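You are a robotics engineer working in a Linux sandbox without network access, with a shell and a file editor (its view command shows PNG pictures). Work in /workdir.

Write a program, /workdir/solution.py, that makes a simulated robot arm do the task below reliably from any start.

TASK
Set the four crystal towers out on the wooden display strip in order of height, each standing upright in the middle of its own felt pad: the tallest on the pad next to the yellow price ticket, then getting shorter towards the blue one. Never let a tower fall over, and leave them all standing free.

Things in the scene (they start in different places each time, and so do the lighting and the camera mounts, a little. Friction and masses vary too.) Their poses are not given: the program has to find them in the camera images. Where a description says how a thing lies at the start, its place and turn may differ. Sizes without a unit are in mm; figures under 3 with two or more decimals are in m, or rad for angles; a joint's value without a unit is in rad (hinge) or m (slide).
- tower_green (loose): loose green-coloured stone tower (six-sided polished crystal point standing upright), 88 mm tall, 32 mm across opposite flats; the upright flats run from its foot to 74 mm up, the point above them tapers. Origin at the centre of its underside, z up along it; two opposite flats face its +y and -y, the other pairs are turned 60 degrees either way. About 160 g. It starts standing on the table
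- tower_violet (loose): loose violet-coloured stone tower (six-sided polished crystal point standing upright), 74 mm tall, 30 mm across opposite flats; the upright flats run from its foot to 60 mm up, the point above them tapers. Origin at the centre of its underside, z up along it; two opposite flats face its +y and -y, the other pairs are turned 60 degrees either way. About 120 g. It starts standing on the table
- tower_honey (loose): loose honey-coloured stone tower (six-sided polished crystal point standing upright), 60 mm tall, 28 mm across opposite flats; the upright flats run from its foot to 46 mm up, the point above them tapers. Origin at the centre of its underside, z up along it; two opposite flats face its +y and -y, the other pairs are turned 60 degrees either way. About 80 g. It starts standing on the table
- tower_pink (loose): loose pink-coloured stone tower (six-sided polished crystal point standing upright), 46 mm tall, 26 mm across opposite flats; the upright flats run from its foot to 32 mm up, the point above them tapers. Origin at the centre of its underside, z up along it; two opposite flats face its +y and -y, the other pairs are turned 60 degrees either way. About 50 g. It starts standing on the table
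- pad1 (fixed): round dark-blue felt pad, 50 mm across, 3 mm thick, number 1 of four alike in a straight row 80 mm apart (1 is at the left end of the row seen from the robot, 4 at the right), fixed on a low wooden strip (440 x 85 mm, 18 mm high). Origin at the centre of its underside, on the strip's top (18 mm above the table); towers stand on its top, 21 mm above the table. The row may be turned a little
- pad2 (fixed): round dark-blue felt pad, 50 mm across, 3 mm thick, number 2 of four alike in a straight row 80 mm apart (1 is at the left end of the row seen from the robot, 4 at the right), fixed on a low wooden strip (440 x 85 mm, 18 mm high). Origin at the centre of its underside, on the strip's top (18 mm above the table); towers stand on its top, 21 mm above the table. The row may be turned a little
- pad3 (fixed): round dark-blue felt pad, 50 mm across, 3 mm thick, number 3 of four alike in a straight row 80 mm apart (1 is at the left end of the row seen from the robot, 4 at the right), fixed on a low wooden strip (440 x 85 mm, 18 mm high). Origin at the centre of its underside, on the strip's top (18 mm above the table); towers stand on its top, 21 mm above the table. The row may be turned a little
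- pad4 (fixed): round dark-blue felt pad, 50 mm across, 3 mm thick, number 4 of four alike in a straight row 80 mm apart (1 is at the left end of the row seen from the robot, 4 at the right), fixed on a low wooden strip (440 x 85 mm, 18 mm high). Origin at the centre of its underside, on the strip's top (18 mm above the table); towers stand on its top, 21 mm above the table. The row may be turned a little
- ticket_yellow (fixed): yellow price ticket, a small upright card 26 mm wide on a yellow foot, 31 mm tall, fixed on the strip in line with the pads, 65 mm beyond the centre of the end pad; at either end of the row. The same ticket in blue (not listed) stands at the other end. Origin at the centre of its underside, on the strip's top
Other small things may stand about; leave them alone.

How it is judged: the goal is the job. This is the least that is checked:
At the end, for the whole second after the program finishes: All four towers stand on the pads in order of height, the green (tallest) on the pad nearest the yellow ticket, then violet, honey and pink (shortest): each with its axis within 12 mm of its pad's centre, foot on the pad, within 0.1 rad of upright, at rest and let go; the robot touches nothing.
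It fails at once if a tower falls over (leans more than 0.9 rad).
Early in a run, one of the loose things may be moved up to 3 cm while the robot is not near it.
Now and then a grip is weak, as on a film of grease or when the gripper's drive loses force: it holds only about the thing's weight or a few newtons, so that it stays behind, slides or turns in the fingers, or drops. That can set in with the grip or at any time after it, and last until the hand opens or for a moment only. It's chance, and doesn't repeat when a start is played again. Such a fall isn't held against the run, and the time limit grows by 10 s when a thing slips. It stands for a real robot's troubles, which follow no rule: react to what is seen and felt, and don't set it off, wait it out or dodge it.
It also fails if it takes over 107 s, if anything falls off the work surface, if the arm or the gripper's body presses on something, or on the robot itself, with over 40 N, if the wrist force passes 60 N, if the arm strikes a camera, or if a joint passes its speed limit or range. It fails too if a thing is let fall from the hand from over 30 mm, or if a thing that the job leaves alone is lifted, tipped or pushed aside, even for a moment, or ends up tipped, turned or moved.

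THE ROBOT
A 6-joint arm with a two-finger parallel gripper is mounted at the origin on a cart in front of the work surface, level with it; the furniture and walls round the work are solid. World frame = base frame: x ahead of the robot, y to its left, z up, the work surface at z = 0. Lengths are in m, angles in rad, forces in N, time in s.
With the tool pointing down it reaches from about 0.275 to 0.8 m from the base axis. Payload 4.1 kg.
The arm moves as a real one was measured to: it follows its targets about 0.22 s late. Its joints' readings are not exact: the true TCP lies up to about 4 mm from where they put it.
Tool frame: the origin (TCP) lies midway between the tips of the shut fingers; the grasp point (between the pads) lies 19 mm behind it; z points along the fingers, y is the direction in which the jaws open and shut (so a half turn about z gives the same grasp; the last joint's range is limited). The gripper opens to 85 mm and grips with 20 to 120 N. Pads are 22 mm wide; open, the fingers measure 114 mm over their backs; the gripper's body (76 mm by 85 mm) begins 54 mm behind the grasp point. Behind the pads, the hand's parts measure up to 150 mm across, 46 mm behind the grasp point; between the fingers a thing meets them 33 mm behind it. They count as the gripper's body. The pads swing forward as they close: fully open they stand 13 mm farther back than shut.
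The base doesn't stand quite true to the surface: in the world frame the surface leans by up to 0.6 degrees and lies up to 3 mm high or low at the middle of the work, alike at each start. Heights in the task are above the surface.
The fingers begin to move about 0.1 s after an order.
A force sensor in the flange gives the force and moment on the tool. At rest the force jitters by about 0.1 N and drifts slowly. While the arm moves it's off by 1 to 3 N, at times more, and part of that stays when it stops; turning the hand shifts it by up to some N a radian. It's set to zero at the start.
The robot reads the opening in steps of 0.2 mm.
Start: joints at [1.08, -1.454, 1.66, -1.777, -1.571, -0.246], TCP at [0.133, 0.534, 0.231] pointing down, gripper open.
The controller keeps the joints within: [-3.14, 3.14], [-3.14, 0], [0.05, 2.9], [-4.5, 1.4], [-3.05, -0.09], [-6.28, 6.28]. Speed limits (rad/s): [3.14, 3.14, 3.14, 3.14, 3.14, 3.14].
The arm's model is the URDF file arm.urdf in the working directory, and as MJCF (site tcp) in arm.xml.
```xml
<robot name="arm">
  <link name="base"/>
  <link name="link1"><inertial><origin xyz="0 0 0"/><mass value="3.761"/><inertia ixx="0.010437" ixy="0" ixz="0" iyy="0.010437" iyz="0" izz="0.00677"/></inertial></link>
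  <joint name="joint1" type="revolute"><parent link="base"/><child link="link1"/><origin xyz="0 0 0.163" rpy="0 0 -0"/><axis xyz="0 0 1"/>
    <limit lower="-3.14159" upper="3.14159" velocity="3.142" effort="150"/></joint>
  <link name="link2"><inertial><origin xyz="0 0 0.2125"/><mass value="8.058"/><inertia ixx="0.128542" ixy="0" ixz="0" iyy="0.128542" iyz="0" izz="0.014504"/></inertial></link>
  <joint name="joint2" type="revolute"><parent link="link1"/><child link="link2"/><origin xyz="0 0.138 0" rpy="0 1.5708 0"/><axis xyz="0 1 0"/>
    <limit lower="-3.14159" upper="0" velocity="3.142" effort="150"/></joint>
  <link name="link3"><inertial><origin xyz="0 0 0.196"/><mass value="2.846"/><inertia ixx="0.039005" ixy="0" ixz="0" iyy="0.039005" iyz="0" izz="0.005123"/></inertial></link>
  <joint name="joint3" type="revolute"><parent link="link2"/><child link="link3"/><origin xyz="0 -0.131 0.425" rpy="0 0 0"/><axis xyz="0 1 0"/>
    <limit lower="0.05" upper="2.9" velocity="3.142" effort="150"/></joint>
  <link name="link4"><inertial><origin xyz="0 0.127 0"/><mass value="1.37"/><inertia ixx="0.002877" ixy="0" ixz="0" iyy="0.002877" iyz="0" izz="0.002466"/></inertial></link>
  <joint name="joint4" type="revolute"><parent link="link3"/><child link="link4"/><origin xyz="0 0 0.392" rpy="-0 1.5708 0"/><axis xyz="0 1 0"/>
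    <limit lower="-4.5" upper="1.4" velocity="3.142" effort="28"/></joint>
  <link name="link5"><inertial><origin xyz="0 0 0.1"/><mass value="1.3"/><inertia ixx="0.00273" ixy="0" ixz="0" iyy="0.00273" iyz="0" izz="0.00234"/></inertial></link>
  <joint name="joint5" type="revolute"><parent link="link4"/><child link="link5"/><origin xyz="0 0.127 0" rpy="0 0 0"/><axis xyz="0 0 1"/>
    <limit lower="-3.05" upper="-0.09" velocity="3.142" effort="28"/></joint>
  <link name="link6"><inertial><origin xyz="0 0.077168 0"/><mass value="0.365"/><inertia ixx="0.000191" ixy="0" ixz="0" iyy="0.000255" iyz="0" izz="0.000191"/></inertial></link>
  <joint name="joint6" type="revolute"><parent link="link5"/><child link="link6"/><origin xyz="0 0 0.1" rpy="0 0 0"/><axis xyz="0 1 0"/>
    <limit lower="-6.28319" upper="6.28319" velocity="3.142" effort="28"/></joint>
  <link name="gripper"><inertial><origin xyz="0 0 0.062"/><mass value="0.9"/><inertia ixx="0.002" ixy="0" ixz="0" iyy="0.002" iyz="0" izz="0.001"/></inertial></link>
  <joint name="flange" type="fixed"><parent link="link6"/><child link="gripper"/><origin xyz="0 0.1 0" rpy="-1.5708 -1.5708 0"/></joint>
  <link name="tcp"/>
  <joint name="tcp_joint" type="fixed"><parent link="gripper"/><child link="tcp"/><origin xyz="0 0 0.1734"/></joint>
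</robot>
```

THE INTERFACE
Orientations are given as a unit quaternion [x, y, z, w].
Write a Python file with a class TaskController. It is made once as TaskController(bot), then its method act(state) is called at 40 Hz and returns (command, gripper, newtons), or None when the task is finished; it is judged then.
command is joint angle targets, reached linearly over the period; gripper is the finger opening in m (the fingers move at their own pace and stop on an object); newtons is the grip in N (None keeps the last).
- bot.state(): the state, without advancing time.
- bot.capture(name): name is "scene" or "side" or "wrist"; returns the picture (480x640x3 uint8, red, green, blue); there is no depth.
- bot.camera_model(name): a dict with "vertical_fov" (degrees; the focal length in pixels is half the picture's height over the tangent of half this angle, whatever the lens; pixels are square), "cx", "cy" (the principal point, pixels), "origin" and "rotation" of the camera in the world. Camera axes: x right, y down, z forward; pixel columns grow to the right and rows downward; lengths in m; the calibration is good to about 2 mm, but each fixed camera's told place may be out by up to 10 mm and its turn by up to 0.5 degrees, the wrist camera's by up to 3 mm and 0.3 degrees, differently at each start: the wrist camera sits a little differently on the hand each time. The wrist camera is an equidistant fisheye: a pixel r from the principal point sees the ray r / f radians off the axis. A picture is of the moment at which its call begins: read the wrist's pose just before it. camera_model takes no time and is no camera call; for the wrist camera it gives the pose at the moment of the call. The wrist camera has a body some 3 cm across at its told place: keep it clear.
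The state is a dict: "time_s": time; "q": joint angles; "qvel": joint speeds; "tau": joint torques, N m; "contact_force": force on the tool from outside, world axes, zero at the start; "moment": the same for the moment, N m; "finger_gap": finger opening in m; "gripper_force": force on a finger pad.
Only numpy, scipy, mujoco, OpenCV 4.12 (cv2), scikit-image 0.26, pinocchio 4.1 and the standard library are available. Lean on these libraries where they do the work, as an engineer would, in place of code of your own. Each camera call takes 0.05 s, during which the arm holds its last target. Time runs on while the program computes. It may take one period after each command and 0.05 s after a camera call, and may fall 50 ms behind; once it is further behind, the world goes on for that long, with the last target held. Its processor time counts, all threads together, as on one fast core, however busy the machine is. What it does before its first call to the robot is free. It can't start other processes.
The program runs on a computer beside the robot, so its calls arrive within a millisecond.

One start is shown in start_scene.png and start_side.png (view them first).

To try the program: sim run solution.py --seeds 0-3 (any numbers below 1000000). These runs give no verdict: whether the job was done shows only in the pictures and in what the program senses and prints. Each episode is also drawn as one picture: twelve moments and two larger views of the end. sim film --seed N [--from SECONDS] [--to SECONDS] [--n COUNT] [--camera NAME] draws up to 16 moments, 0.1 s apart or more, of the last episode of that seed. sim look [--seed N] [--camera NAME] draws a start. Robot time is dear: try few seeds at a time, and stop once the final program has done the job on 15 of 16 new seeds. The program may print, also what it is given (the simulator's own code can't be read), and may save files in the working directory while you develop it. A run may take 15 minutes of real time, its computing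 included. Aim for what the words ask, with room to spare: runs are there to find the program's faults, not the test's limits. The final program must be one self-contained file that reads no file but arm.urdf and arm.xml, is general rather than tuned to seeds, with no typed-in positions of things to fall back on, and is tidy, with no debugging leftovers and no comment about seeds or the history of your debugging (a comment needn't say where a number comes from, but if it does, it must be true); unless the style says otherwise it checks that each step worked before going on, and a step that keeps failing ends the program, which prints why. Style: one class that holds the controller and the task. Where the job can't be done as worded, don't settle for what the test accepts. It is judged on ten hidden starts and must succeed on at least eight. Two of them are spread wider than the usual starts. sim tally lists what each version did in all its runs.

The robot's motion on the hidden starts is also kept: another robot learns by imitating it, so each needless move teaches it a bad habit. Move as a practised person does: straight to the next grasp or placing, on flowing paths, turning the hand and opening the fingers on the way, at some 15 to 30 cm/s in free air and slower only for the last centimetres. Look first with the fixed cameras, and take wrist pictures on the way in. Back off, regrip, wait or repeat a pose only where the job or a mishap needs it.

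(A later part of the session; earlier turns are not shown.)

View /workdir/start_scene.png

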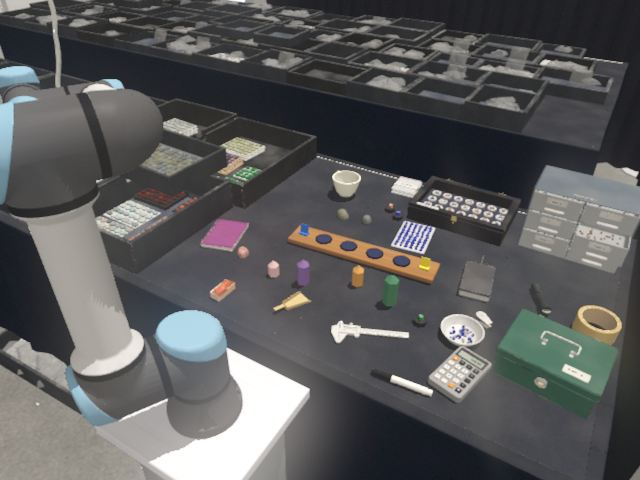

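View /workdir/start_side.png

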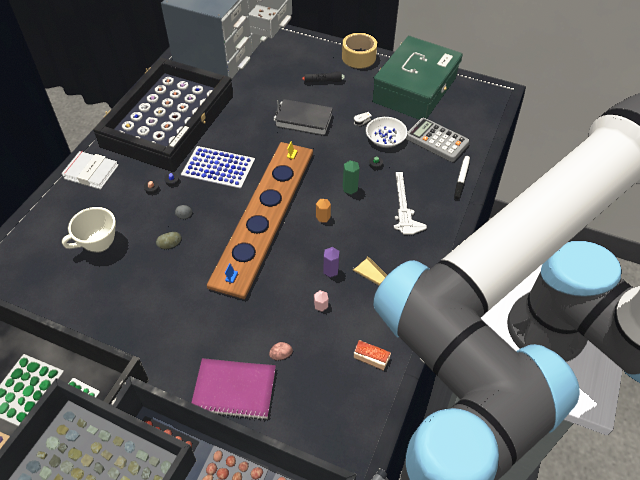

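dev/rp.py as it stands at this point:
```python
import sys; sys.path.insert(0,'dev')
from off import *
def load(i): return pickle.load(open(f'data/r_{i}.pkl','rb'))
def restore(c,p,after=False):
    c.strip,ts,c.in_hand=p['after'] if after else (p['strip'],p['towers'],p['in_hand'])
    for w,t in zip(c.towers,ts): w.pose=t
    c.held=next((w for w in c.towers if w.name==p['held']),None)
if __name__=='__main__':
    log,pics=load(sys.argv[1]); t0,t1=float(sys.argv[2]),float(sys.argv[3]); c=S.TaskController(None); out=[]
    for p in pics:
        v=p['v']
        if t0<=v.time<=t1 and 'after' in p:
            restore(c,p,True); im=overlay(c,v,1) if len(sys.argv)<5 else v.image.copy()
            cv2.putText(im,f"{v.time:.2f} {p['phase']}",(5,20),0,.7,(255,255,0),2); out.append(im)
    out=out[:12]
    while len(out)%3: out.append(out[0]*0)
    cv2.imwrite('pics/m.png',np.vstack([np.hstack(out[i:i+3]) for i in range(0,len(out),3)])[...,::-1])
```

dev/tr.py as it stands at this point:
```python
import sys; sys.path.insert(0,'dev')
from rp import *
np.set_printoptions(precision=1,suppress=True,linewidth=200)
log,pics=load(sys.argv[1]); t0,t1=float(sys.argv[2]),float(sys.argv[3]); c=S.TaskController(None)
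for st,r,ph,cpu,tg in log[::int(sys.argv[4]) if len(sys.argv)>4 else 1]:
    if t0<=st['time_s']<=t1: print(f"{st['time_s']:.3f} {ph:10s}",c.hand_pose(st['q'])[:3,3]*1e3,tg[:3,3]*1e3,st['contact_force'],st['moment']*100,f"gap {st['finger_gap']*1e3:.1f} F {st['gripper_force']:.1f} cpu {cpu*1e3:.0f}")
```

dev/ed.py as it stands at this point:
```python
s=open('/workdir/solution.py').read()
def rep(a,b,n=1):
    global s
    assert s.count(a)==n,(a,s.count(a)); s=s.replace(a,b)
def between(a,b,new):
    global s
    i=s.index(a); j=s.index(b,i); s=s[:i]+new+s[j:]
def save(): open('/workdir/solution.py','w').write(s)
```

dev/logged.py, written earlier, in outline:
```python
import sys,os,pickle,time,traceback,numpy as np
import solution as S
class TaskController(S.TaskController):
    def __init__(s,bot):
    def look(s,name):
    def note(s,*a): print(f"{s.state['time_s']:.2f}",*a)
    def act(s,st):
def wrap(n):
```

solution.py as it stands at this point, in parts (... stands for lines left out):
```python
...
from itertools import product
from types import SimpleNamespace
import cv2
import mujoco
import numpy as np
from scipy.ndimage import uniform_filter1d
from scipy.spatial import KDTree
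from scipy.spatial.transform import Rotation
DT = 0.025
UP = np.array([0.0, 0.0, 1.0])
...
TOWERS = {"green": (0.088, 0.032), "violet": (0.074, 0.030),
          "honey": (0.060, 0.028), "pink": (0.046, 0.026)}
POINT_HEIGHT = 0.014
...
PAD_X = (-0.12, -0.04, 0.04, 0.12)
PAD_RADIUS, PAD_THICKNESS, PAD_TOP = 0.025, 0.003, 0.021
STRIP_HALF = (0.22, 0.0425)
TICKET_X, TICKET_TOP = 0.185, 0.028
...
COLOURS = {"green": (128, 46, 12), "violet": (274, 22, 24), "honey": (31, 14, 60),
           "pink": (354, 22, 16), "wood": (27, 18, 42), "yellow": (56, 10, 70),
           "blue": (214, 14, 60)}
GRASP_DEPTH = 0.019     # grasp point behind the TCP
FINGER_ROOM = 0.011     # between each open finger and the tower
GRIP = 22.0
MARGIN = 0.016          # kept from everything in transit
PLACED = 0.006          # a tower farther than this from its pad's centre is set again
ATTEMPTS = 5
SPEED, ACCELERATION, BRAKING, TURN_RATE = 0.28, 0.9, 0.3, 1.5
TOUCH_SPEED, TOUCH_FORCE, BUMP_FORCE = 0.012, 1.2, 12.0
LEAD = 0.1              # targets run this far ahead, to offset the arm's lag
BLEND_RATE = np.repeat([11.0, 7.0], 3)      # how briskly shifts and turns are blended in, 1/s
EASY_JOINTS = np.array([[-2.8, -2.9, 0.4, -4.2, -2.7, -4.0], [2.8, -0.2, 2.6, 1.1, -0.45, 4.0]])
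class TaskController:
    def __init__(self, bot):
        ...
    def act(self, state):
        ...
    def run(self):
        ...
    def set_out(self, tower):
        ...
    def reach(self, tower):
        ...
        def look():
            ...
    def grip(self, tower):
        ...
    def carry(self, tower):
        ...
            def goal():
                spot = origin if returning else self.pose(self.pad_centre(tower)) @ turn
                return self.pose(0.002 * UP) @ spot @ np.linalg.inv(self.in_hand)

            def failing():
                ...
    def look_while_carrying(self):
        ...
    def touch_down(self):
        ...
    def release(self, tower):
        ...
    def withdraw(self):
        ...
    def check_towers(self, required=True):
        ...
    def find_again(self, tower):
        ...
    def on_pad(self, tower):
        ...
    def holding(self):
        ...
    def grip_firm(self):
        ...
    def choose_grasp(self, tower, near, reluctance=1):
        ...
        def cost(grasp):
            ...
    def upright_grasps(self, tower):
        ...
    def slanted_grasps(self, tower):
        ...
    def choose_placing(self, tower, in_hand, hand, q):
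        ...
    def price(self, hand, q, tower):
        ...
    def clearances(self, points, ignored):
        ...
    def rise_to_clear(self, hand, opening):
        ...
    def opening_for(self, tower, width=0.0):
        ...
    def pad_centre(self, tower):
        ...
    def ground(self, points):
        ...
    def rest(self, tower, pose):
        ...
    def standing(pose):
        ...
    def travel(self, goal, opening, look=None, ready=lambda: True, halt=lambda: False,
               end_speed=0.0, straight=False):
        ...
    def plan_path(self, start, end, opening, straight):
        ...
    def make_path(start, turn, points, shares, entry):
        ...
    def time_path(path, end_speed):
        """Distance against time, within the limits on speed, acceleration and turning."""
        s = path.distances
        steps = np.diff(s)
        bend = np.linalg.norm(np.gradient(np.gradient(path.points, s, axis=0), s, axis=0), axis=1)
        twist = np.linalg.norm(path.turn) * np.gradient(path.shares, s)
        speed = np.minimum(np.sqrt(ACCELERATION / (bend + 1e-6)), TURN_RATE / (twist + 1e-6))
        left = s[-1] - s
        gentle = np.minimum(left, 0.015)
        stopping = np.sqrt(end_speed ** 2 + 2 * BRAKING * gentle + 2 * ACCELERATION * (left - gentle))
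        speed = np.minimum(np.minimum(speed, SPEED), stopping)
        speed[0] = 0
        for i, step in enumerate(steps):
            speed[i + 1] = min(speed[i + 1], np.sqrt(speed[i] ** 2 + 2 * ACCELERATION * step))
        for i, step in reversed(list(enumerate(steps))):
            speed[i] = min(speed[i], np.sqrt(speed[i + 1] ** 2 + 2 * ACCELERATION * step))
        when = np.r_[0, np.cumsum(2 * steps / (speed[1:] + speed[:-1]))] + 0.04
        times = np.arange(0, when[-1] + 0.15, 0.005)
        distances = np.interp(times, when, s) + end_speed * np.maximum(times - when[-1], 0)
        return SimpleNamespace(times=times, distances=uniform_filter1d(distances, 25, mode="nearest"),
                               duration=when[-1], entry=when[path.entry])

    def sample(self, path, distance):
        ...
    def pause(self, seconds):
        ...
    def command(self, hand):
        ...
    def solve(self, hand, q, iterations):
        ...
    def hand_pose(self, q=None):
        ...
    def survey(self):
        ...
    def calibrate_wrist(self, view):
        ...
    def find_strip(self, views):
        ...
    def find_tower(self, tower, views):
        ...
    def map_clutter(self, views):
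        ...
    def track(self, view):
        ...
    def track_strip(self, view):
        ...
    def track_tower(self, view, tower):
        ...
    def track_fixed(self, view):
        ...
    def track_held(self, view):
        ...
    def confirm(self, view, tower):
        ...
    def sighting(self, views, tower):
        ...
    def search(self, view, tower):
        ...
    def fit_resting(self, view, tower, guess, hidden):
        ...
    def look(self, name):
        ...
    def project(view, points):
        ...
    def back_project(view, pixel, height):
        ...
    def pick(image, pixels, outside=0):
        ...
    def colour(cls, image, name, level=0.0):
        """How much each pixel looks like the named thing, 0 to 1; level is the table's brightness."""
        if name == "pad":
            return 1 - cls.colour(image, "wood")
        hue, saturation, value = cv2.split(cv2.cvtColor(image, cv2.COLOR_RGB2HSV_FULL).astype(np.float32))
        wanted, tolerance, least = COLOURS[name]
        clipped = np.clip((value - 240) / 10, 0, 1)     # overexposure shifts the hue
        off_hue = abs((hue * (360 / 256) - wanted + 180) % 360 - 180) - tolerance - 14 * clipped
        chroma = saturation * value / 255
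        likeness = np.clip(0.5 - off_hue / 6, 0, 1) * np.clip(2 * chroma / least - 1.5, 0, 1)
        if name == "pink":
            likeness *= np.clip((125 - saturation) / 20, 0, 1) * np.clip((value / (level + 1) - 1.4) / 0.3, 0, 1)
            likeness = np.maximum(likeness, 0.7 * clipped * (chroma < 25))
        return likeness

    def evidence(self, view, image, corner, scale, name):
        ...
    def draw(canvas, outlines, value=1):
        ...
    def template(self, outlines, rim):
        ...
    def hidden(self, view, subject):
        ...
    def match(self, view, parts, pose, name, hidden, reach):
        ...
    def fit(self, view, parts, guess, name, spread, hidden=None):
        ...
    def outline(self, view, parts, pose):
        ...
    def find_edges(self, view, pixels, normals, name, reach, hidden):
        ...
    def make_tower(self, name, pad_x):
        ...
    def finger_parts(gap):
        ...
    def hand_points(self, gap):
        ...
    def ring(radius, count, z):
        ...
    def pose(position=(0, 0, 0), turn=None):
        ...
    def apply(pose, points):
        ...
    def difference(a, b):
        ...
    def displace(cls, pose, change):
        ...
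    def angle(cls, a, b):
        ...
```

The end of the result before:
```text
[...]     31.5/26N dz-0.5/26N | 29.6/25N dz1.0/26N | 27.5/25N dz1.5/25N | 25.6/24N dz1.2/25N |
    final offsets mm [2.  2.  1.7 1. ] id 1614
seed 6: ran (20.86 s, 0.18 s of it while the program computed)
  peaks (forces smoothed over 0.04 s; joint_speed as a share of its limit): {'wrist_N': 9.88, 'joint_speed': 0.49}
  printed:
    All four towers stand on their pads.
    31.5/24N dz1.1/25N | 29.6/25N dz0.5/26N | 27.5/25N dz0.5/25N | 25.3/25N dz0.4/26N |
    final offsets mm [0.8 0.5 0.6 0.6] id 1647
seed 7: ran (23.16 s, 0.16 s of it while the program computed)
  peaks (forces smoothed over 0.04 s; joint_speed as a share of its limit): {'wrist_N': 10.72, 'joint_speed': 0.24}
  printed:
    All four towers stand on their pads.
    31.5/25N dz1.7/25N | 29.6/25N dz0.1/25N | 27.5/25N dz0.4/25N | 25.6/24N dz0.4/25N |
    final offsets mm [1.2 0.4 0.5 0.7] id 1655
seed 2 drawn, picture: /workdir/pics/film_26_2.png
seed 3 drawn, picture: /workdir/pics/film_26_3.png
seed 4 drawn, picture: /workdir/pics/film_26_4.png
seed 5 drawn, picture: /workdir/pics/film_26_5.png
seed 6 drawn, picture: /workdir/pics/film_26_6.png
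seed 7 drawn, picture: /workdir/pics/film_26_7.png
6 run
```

```bash
cd /workdir; cat > dev/plot.py <<'E'
import sys; sys.path.insert(0,'dev')
from rp import *
rows=[]
for i in sys.argv[1:]:
    log,pics=load(i); c=S.TaskController(None)
    t=np.array([l[0]['time_s'] for l in log]); P=np.array([c.hand_pose(l[0]['q'])[:3,3] for l in log]); q=np.array([l[0]['q'] for l in log]); qv=np.array([l[0]['qvel'] for l in log])
    v=np.linalg.norm(np.gradient(P,t,axis=0),axis=1); gap=np.array([l[0]['finger_gap'] for l in log]); F=np.array([l[0]['gripper_force'] for l in log])
    im=np.full((300,1900,3),255,'u1'); k=1400/max(t[-1],22)
    for y in (0,100,200): cv2.line(im,(0,290-y*9//10),(1400,290-y*9//10),(220,)*3)
    for s_ in range(0,int(t[-1])+1,2): cv2.putText(im,str(s_),(int(s_*k),12),0,.4,(0,0,0))
    for y,col in ((v*900,(0,0,255)),(P[:,2]*900,(255,0,0)),(150+q[:,5]*50,(0,160,0)),(F*2,(0,160,200))):
        cv2.polylines(im,[np.c_[t*k,290-y].astype('i4')],False,col,1,cv2.LINE_AA)
    xy=lambda p:np.c_[1650-p[:,1]*600,290-(p[:,0]-.25)*600].astype('i4')
    cv2.polylines(im,[xy(P)],False,(0,0,0),1,cv2.LINE_AA); cv2.putText(im,i,(1420,280),0,.6,(0,0,0))
    rows.append(im); print(i,'max cpu ms',np.sort([round(l[3]*1e3) for l in log])[-6:],'odd dt',[(round(a,2),round(b,3)) for a,b in zip(t,np.diff(t)) if b>.08])
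cv2.imwrite('pics/m2.png',np.vstack(rows))
E
python3 dev/plot.py 1612 1613 1615 1614 1647 1655; python3 dev/rp.py 1613 15.5 23; python3 dev/tr.py 1613 17 20.2 3
```

View /workdir/pics/m2.png

View /workdir/pics/m.png

```text
1612 max cpu ms [ 27  29  29  31  36 241] odd dt [(np.float64(0.0), np.float64(0.358))]
1613 max cpu ms [ 23  25  25  25  34 230] odd dt [(np.float64(0.0), np.float64(0.35))]
1615 max cpu ms [ 26  28  29  30  35 231] odd dt [(np.float64(0.0), np.float64(0.35))]
1614 max cpu ms [ 26  26  28  31  35 234] odd dt [(np.float64(0.0), np.float64(0.35))]
1647 max cpu ms [ 28  30  32  33  36 266] odd dt [(np.float64(0.0), np.float64(0.358))]
1655 max cpu ms [ 30  30  32  33  43 229] odd dt [(np.float64(0.0), np.float64(0.333))]
17.000 grip       [ 432.6 -188.7   17.6] [ 432.6 -188.5   15.7] [ 0.4 -0.8 -0.1] [-3.   0.9 -0.8] gap 47.9 F 0.0 cpu 1
17.125 grip       [ 432.5 -188.5   15.9] [ 432.6 -188.5   15.7] [ 0.6 -1.2 -0. ] [-2.9 -0.8 -0.9] gap 42.2 F 0.0 cpu 0
17.200 grip       [ 432.6 -188.5   15.7] [ 432.6 -188.5   15.7] [ 0.7 -0.6  0.2] [-2.8  0.2 -0.7] gap 31.1 F 0.0 cpu 0
17.275 carry      [ 432.7 -188.6   15.8] [ 432.6 -188.5   16.6] [ 0.4 -1.   1.5] [-1.2  4.2 -1.2] gap 25.3 F 24.1 cpu 9
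17.400 carry      [ 432.5 -188.5   16.2] [ 432.6 -188.5   22. ] [ 0.1 -0.8 -0.9] [-3.4  1.8 -0.4] gap 25.3 F 23.9 cpu 0
17.475 carry      [ 432.4 -188.4   18.2] [ 432.6 -188.5   31.7] [ 0.4 -1.  -2. ] [-3.6  1.8 -0.3] gap 25.3 F 23.9 cpu 0
17.550 carry      [ 432.4 -188.4   23.9] [ 432.6 -188.5   46.2] [ 0.  -1.1 -2.5] [-2.9  2.3 -1.8] gap 25.3 F 23.9 cpu 0
17.625 carry      [ 432.5 -188.5   34.4] [ 432.6 -188.5   61.1] [-0.2 -1.1 -2.4] [-4.2  1.8 -1.5] gap 25.3 F 23.9 cpu 0
17.700 carry      [ 432.9 -188.8   48.3] [ 436.4 -180.5   78.9] [ 1.4 -0.5 -0.8] [-3.9  0.4 -1. ] gap 25.3 F 23.9 cpu 7
17.825 carry      [ 434.6 -186.2   69.8] [ 442.2 -168.3   87.7] [-0.9 -1.6 -1.4] [-23.1  11.1  -1.1] gap 25.3 F 23.9 cpu 0
17.900 carry      [ 438.1 -178.8   79.7] [ 450.1 -151.7   95.1] [-1.3 -3.  -1.2] [-22.5  10.2  -1.5] gap 25.3 F 23.9 cpu 0
17.975 carry      [ 444.4 -166.    88.2] [ 458.8 -133.5  100.7] [ 0.1 -1.9 -0.9] [-16.3   7.1  -0.9] gap 25.3 F 23.9 cpu 0
18.050 carry      [ 452.4 -149.7   95.3] [ 470.7 -108.7  106.1] [-0.3 -1.8 -0.8] [-8.7  3.8 -1.1] gap 25.3 F 23.9 cpu 0
18.175 carry      [ 467.3 -119.1  103.8] [482.6 -83.7 109.9] [ 1.5 -1.6 -0.6] [ 7.7 -5.9 -2.2] gap 25.3 F 23.9 cpu 0
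18.250 carry      [ 475.9 -101.   107.3] [491.6 -64.9 112. ] [ 0.8 -1.  -1.2] [-6.1  2.9 -0.8] gap 25.3 F 23.7 cpu 1
18.325 carry      [484.8 -82.4 110. ] [500.6 -46.  113.5] [ 0.7 -0.7  0.2] [-4.6  0.9 -0.7] gap 25.8 F 5.4 cpu 0
18.400 carry      [493.8 -63.5 112.1] [509.7 -27.1 114.5] [-0.4 -1.3 -1. ] [-3.9  1.9 -1.3] gap 26.0 F 4.2 cpu 0
18.475 carry      [502.8 -44.6 113.6] [524.7   4.5 116.2] [-0.2 -0.7 -1.5] [-3.4  1.1 -1. ] gap 25.1 F 28.6 cpu 21
18.600 carry      [518.  -12.9 115. ] [533.8  23.4 117.8] [ 0.5 -0.9 -1.2] [-7.7  1.9  0. ] gap 25.1 F 28.1 cpu 0
18.675 carry      [526.8   5.7 116.4] [542.8  42.3 118.4] [-0.1 -1.  -1.1] [-3.9  1.8 -1.2] gap 25.1 F 28.1 cpu 0
18.750 carry      [535.9  24.6 117.8] [551.9  61.2 118. ] [-0.2 -0.9 -1.4] [-4.7 -0.3 -0.8] gap 25.1 F 28.1 cpu 0
18.825 carry      [545.   43.5 118.3] [563.9  86.4 116.1] [-0.2 -1.5 -0.5] [-3.1  0.4 -0.7] gap 25.1 F 28.1 cpu 0
18.950 carry      [560.4  75.5 117.1] [576.  111.6 113. ] [ 1.   0.2 -0.6] [ 9.5 -6.7 -0.7] gap 25.1 F 28.1 cpu 0
19.025 carry      [569.1  93.9 115.4] [584.9 130.3 109.5] [ 0.4 -1.7 -0.3] [-4.1  0.3 -1.8] gap 25.1 F 28.1 cpu 0
19.100 carry      [578.1 112.7 112.8] [593.8 148.8 104.7] [-0.2 -1.2 -0.8] [-1.4 -0.1 -1.1] gap 25.1 F 28.1 cpu 0
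19.175 carry      [587.1 131.4 109.2] [602.1 166.2  98.2] [-0.  -1.5 -0.3] [-0.7 -1.8 -2.7] gap 25.1 F 28.1 cpu 0
19.250 carry      [595.9 149.8 104.1] [611.7 186.3  84.3] [ 0.5 -1.3  0.3] [ 3.2 -2.  -1.1] gap 25.1 F 28.1 cpu 21
19.375 carry      [608. 176.  92.] [614.  191.   74.3] [ 0.5 -0.6 -0.2] [13.7 -6.8 -0.4] gap 25.1 F 28.1 cpu 0
19.450 carry      [612.3 185.7  83.3] [614.3 191.5  63.3] [ 0.5  0.6 -0.2] [17.5 -8.6 -0.8] gap 25.1 F 28.1 cpu 0
19.525 carry      [614.  189.9  72.8] [614.3 191.6  54.9] [ 1.4 -0.6 -0.5] [ 8.3 -4.3 -0.4] gap 25.1 F 28.1 cpu 0
19.600 carry      [614.3 191.1  62.6] [614.4 191.6  47.6] [ 0.2 -0.7 -1. ] [ 1.1 -1.   0.5] gap 25.1 F 28.1 cpu 0
19.725 carry      [614.4 191.6  50.6] [614.2 191.8  43.4] [ 0.4 -0.6 -0.6] [-0.3 -1.3  0.4] gap 25.1 F 28.1 cpu 0
19.800 carry      [614.3 191.7  46.1] [614.1 191.8  41.8] [ 0.7 -0.9 -0.8] [-0.2 -1.3 -0.5] gap 25.1 F 28.1 cpu 0
19.875 touch_down [614.1 191.8  43.3] [614.1 191.8  40.9] [ 0.9 -0.3 -0.5] [-0.7 -1.3  0.1] gap 25.1 F 28.1 cpu 1
19.950 release    [614.3 191.8  42.1] [614.1 191.8  42.2] [-2.3 -0.8 11.3] [-12.   63.3  -0.3] gap 25.1 F 29.4 cpu 0
20.025 release    [614.6 191.9  42.1] [614.1 191.8  42.2] [-2.1 -0.6 12. ] [-11.2  64.   -0.3] gap 25.1 F 29.5 cpu 0
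20.100 withdraw   [614.2 191.8  41.6] [614.1 191.8  42.8] [ 0.3 -0.7 -0.4] [-1.2  1.6 -1.4] gap 34.7 F 0.0 cpu 0
20.175 withdraw   [614.  191.8  41.9] [614.1 191.8  46.1] [ 0.3 -0.6 -0.4] [-1.1 -0.7 -0.1] gap 46.0 F 0.0 cpu 1
```

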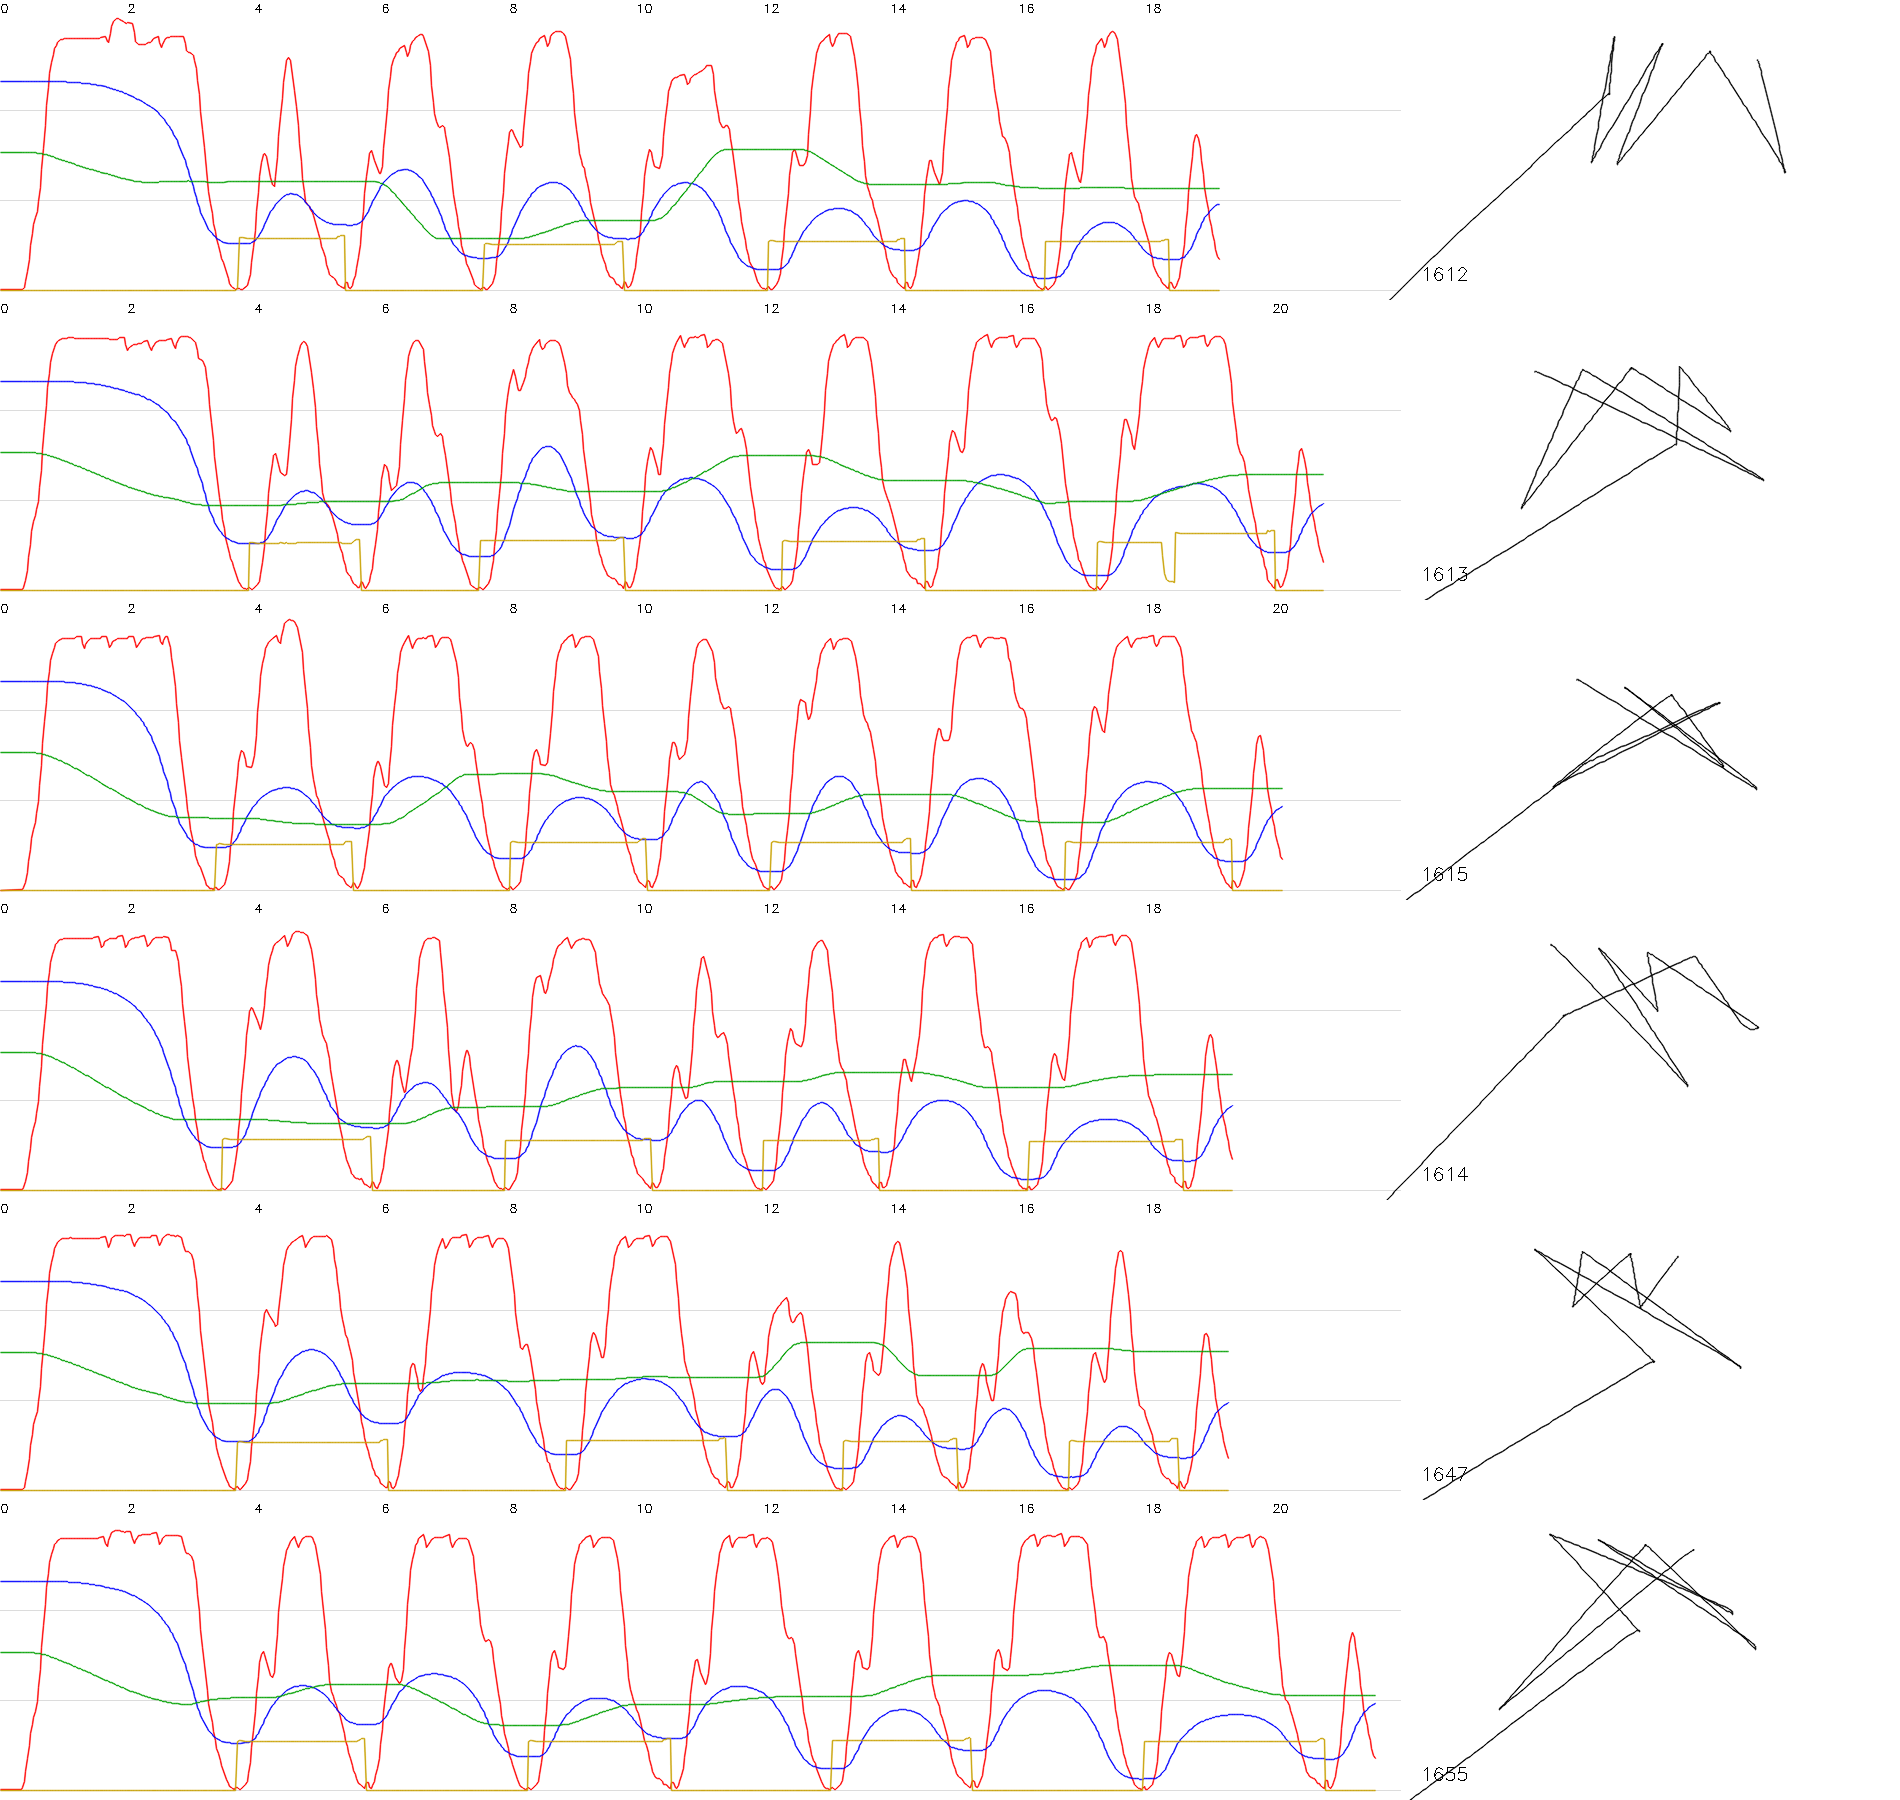

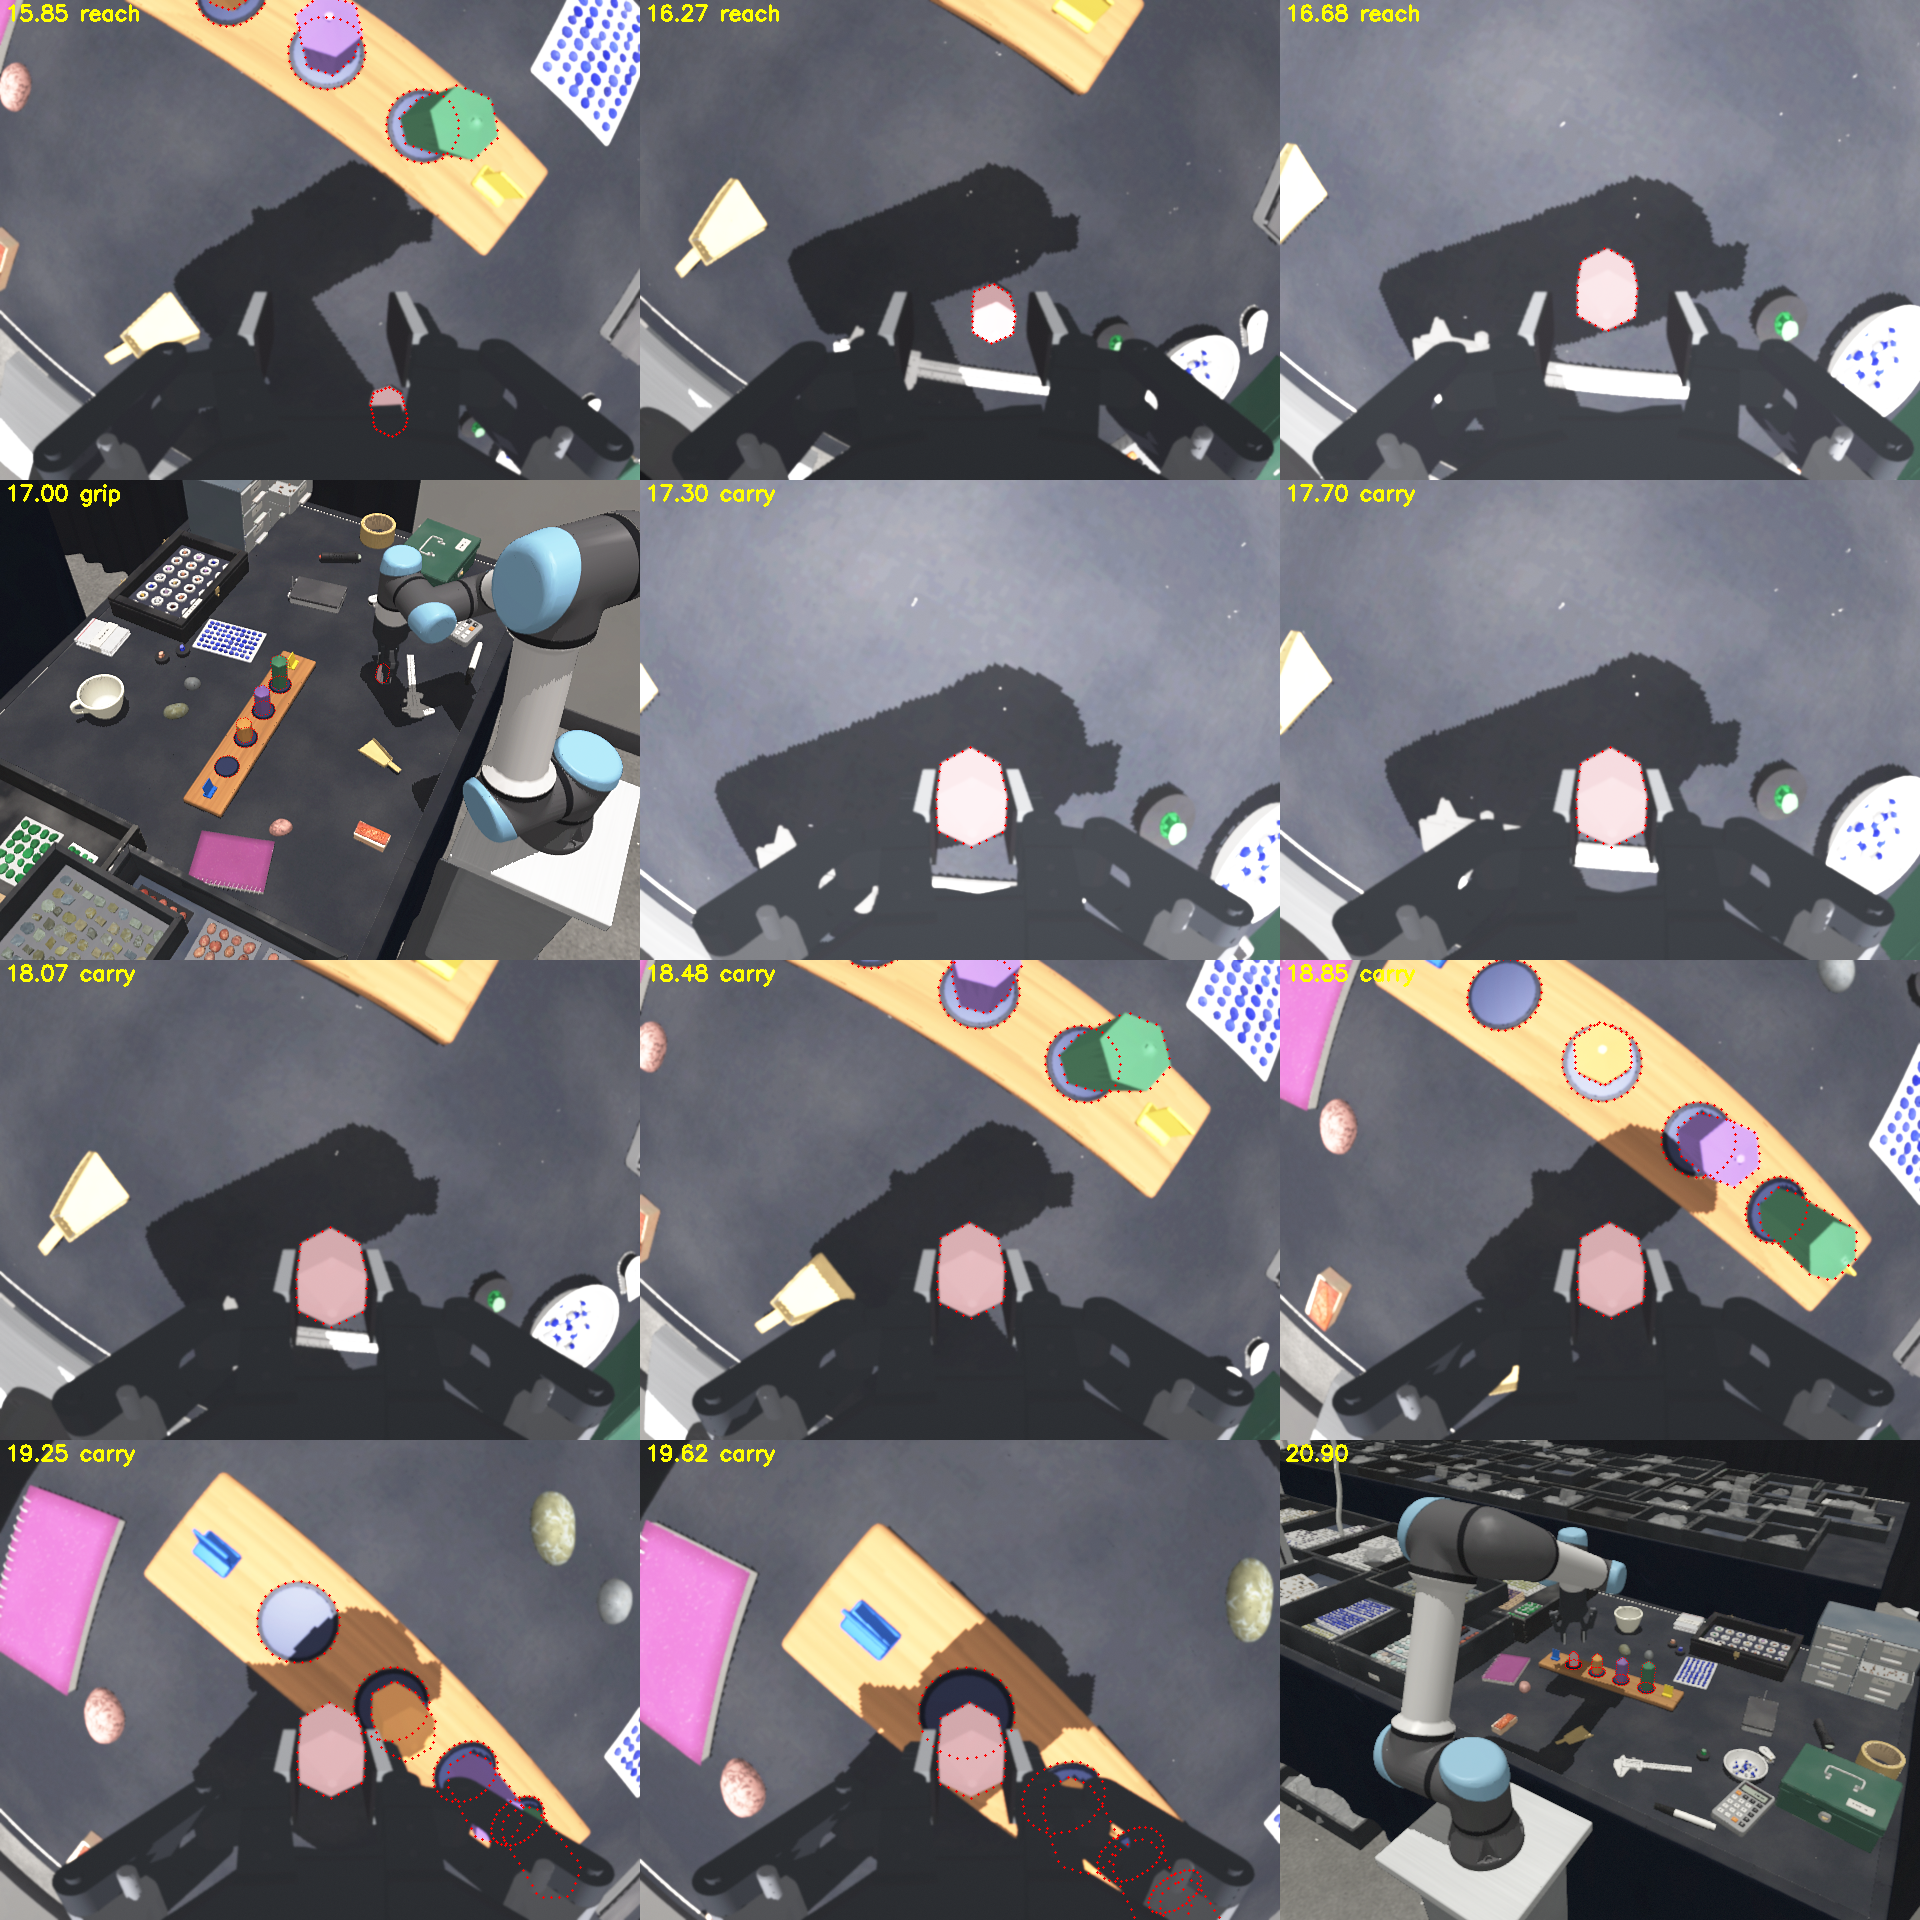

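```bash
cd /workdir; python3 - <<'E'
import sys; sys.path.insert(0,'dev')
from ed import *
rep('''        speed[0] = 0
''','''        peak = speed.argmax()       # one swell of speed, with no dip at the bends
        speed[peak::-1] = np.minimum.accumulate(speed[peak::-1])
        speed[peak:] = np.minimum.accumulate(speed[peak:])
        speed[0] = 0
''')
rep('''        bend = np.linalg.norm(np.gradient(np.gradient(path.points, s, axis=0), s, axis=0), axis=1)
''','''        bend = np.linalg.norm(np.gradient(np.gradient(path.points, s, axis=0), s, axis=0), axis=1)
        bend = uniform_filter1d(bend, 5)
''')
rep("        peak = speed.argmax()  ","        peak = abs(s - s[-1] / 2).argmin()")
rep("return self.pose(0.002 * UP) @ spot","return self.pose(0.003 * UP) @ spot")
rep('''np.clip((value / (level + 1) - 1.4) / 0.3, 0, 1)
            likeness = np.maximum(likeness, 0.7 * clipped * (chroma < 25))''','''np.clip((value - min(1.4 * level, 180)) / 25, 0, 1)
            likeness = np.maximum(likeness, 0.7 * np.clip((value - 225) / 15, 0, 1) * (chroma < 25))''')
save()
E
cat > dev/drop.py <<'E'
import sys; sys.path.insert(0,'/workdir/dev')
import logged as L
class TaskController(L.TaskController):
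    t0=None
    def act(s,st):
        r=super().act(st)
        if r and s.held and s.t0 is None: s.t0=st['time_s']
        if r and s.t0 and 0.8<st['time_s']-s.t0<0.95: r=(r[0],0.045,r[2])
        return r
E
sim run dev/drop.py --seeds 2
```

```text
seed 2: stopped at 23.48 s: the arm or the gripper's body pressed on something with over 40 N (gripper body on ticket_yellow_c1) (23.48 s, 0.32 s of it while the program computed)
  peaks (forces smoothed over 0.04 s; joint_speed as a share of its limit): {'wrist_N': 86.09, 'joint_speed': 0.86}
  printed:
    19.14 find_again green None 0.00s 
seed 2 drawn, picture: /workdir/pics/film_27_2.png
1 run
```

```bash
cd /workdir; sim film --seed 2 --from 4 --to 7 --n 8 --camera side;  sim film --seed 2 --from 17 --to 23.4 --n 16 --camera side
```

View /workdir/pics/film_27_2.png

```text
picture: /workdir/pics/part_0_2.png
picture: /workdir/pics/part_1_2.png
```

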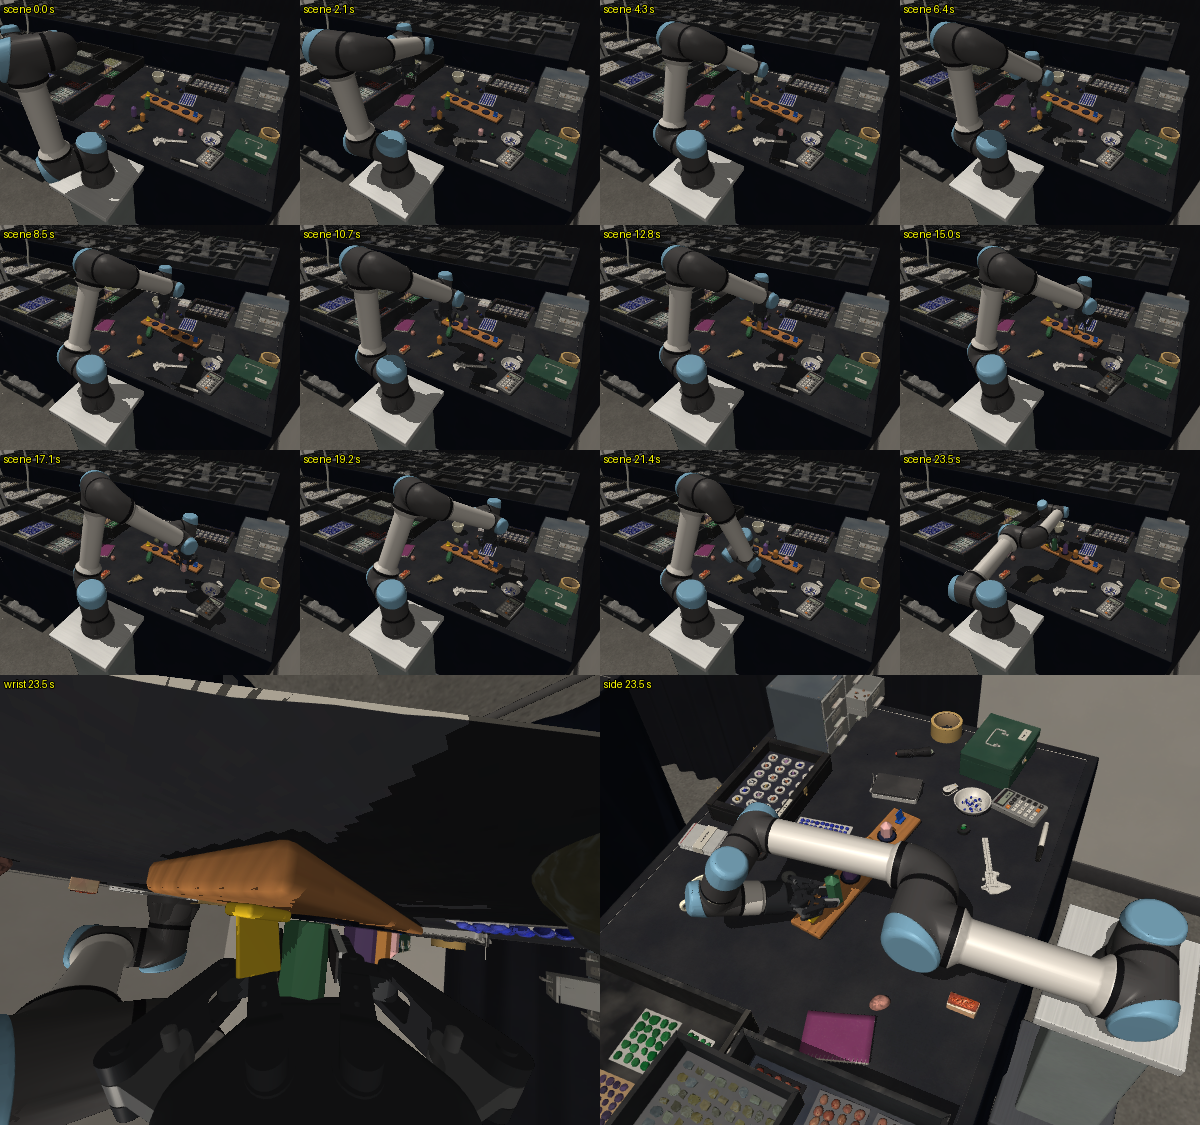

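View /workdir/pics/part_0_2.png

View /workdir/pics/part_1_2.png

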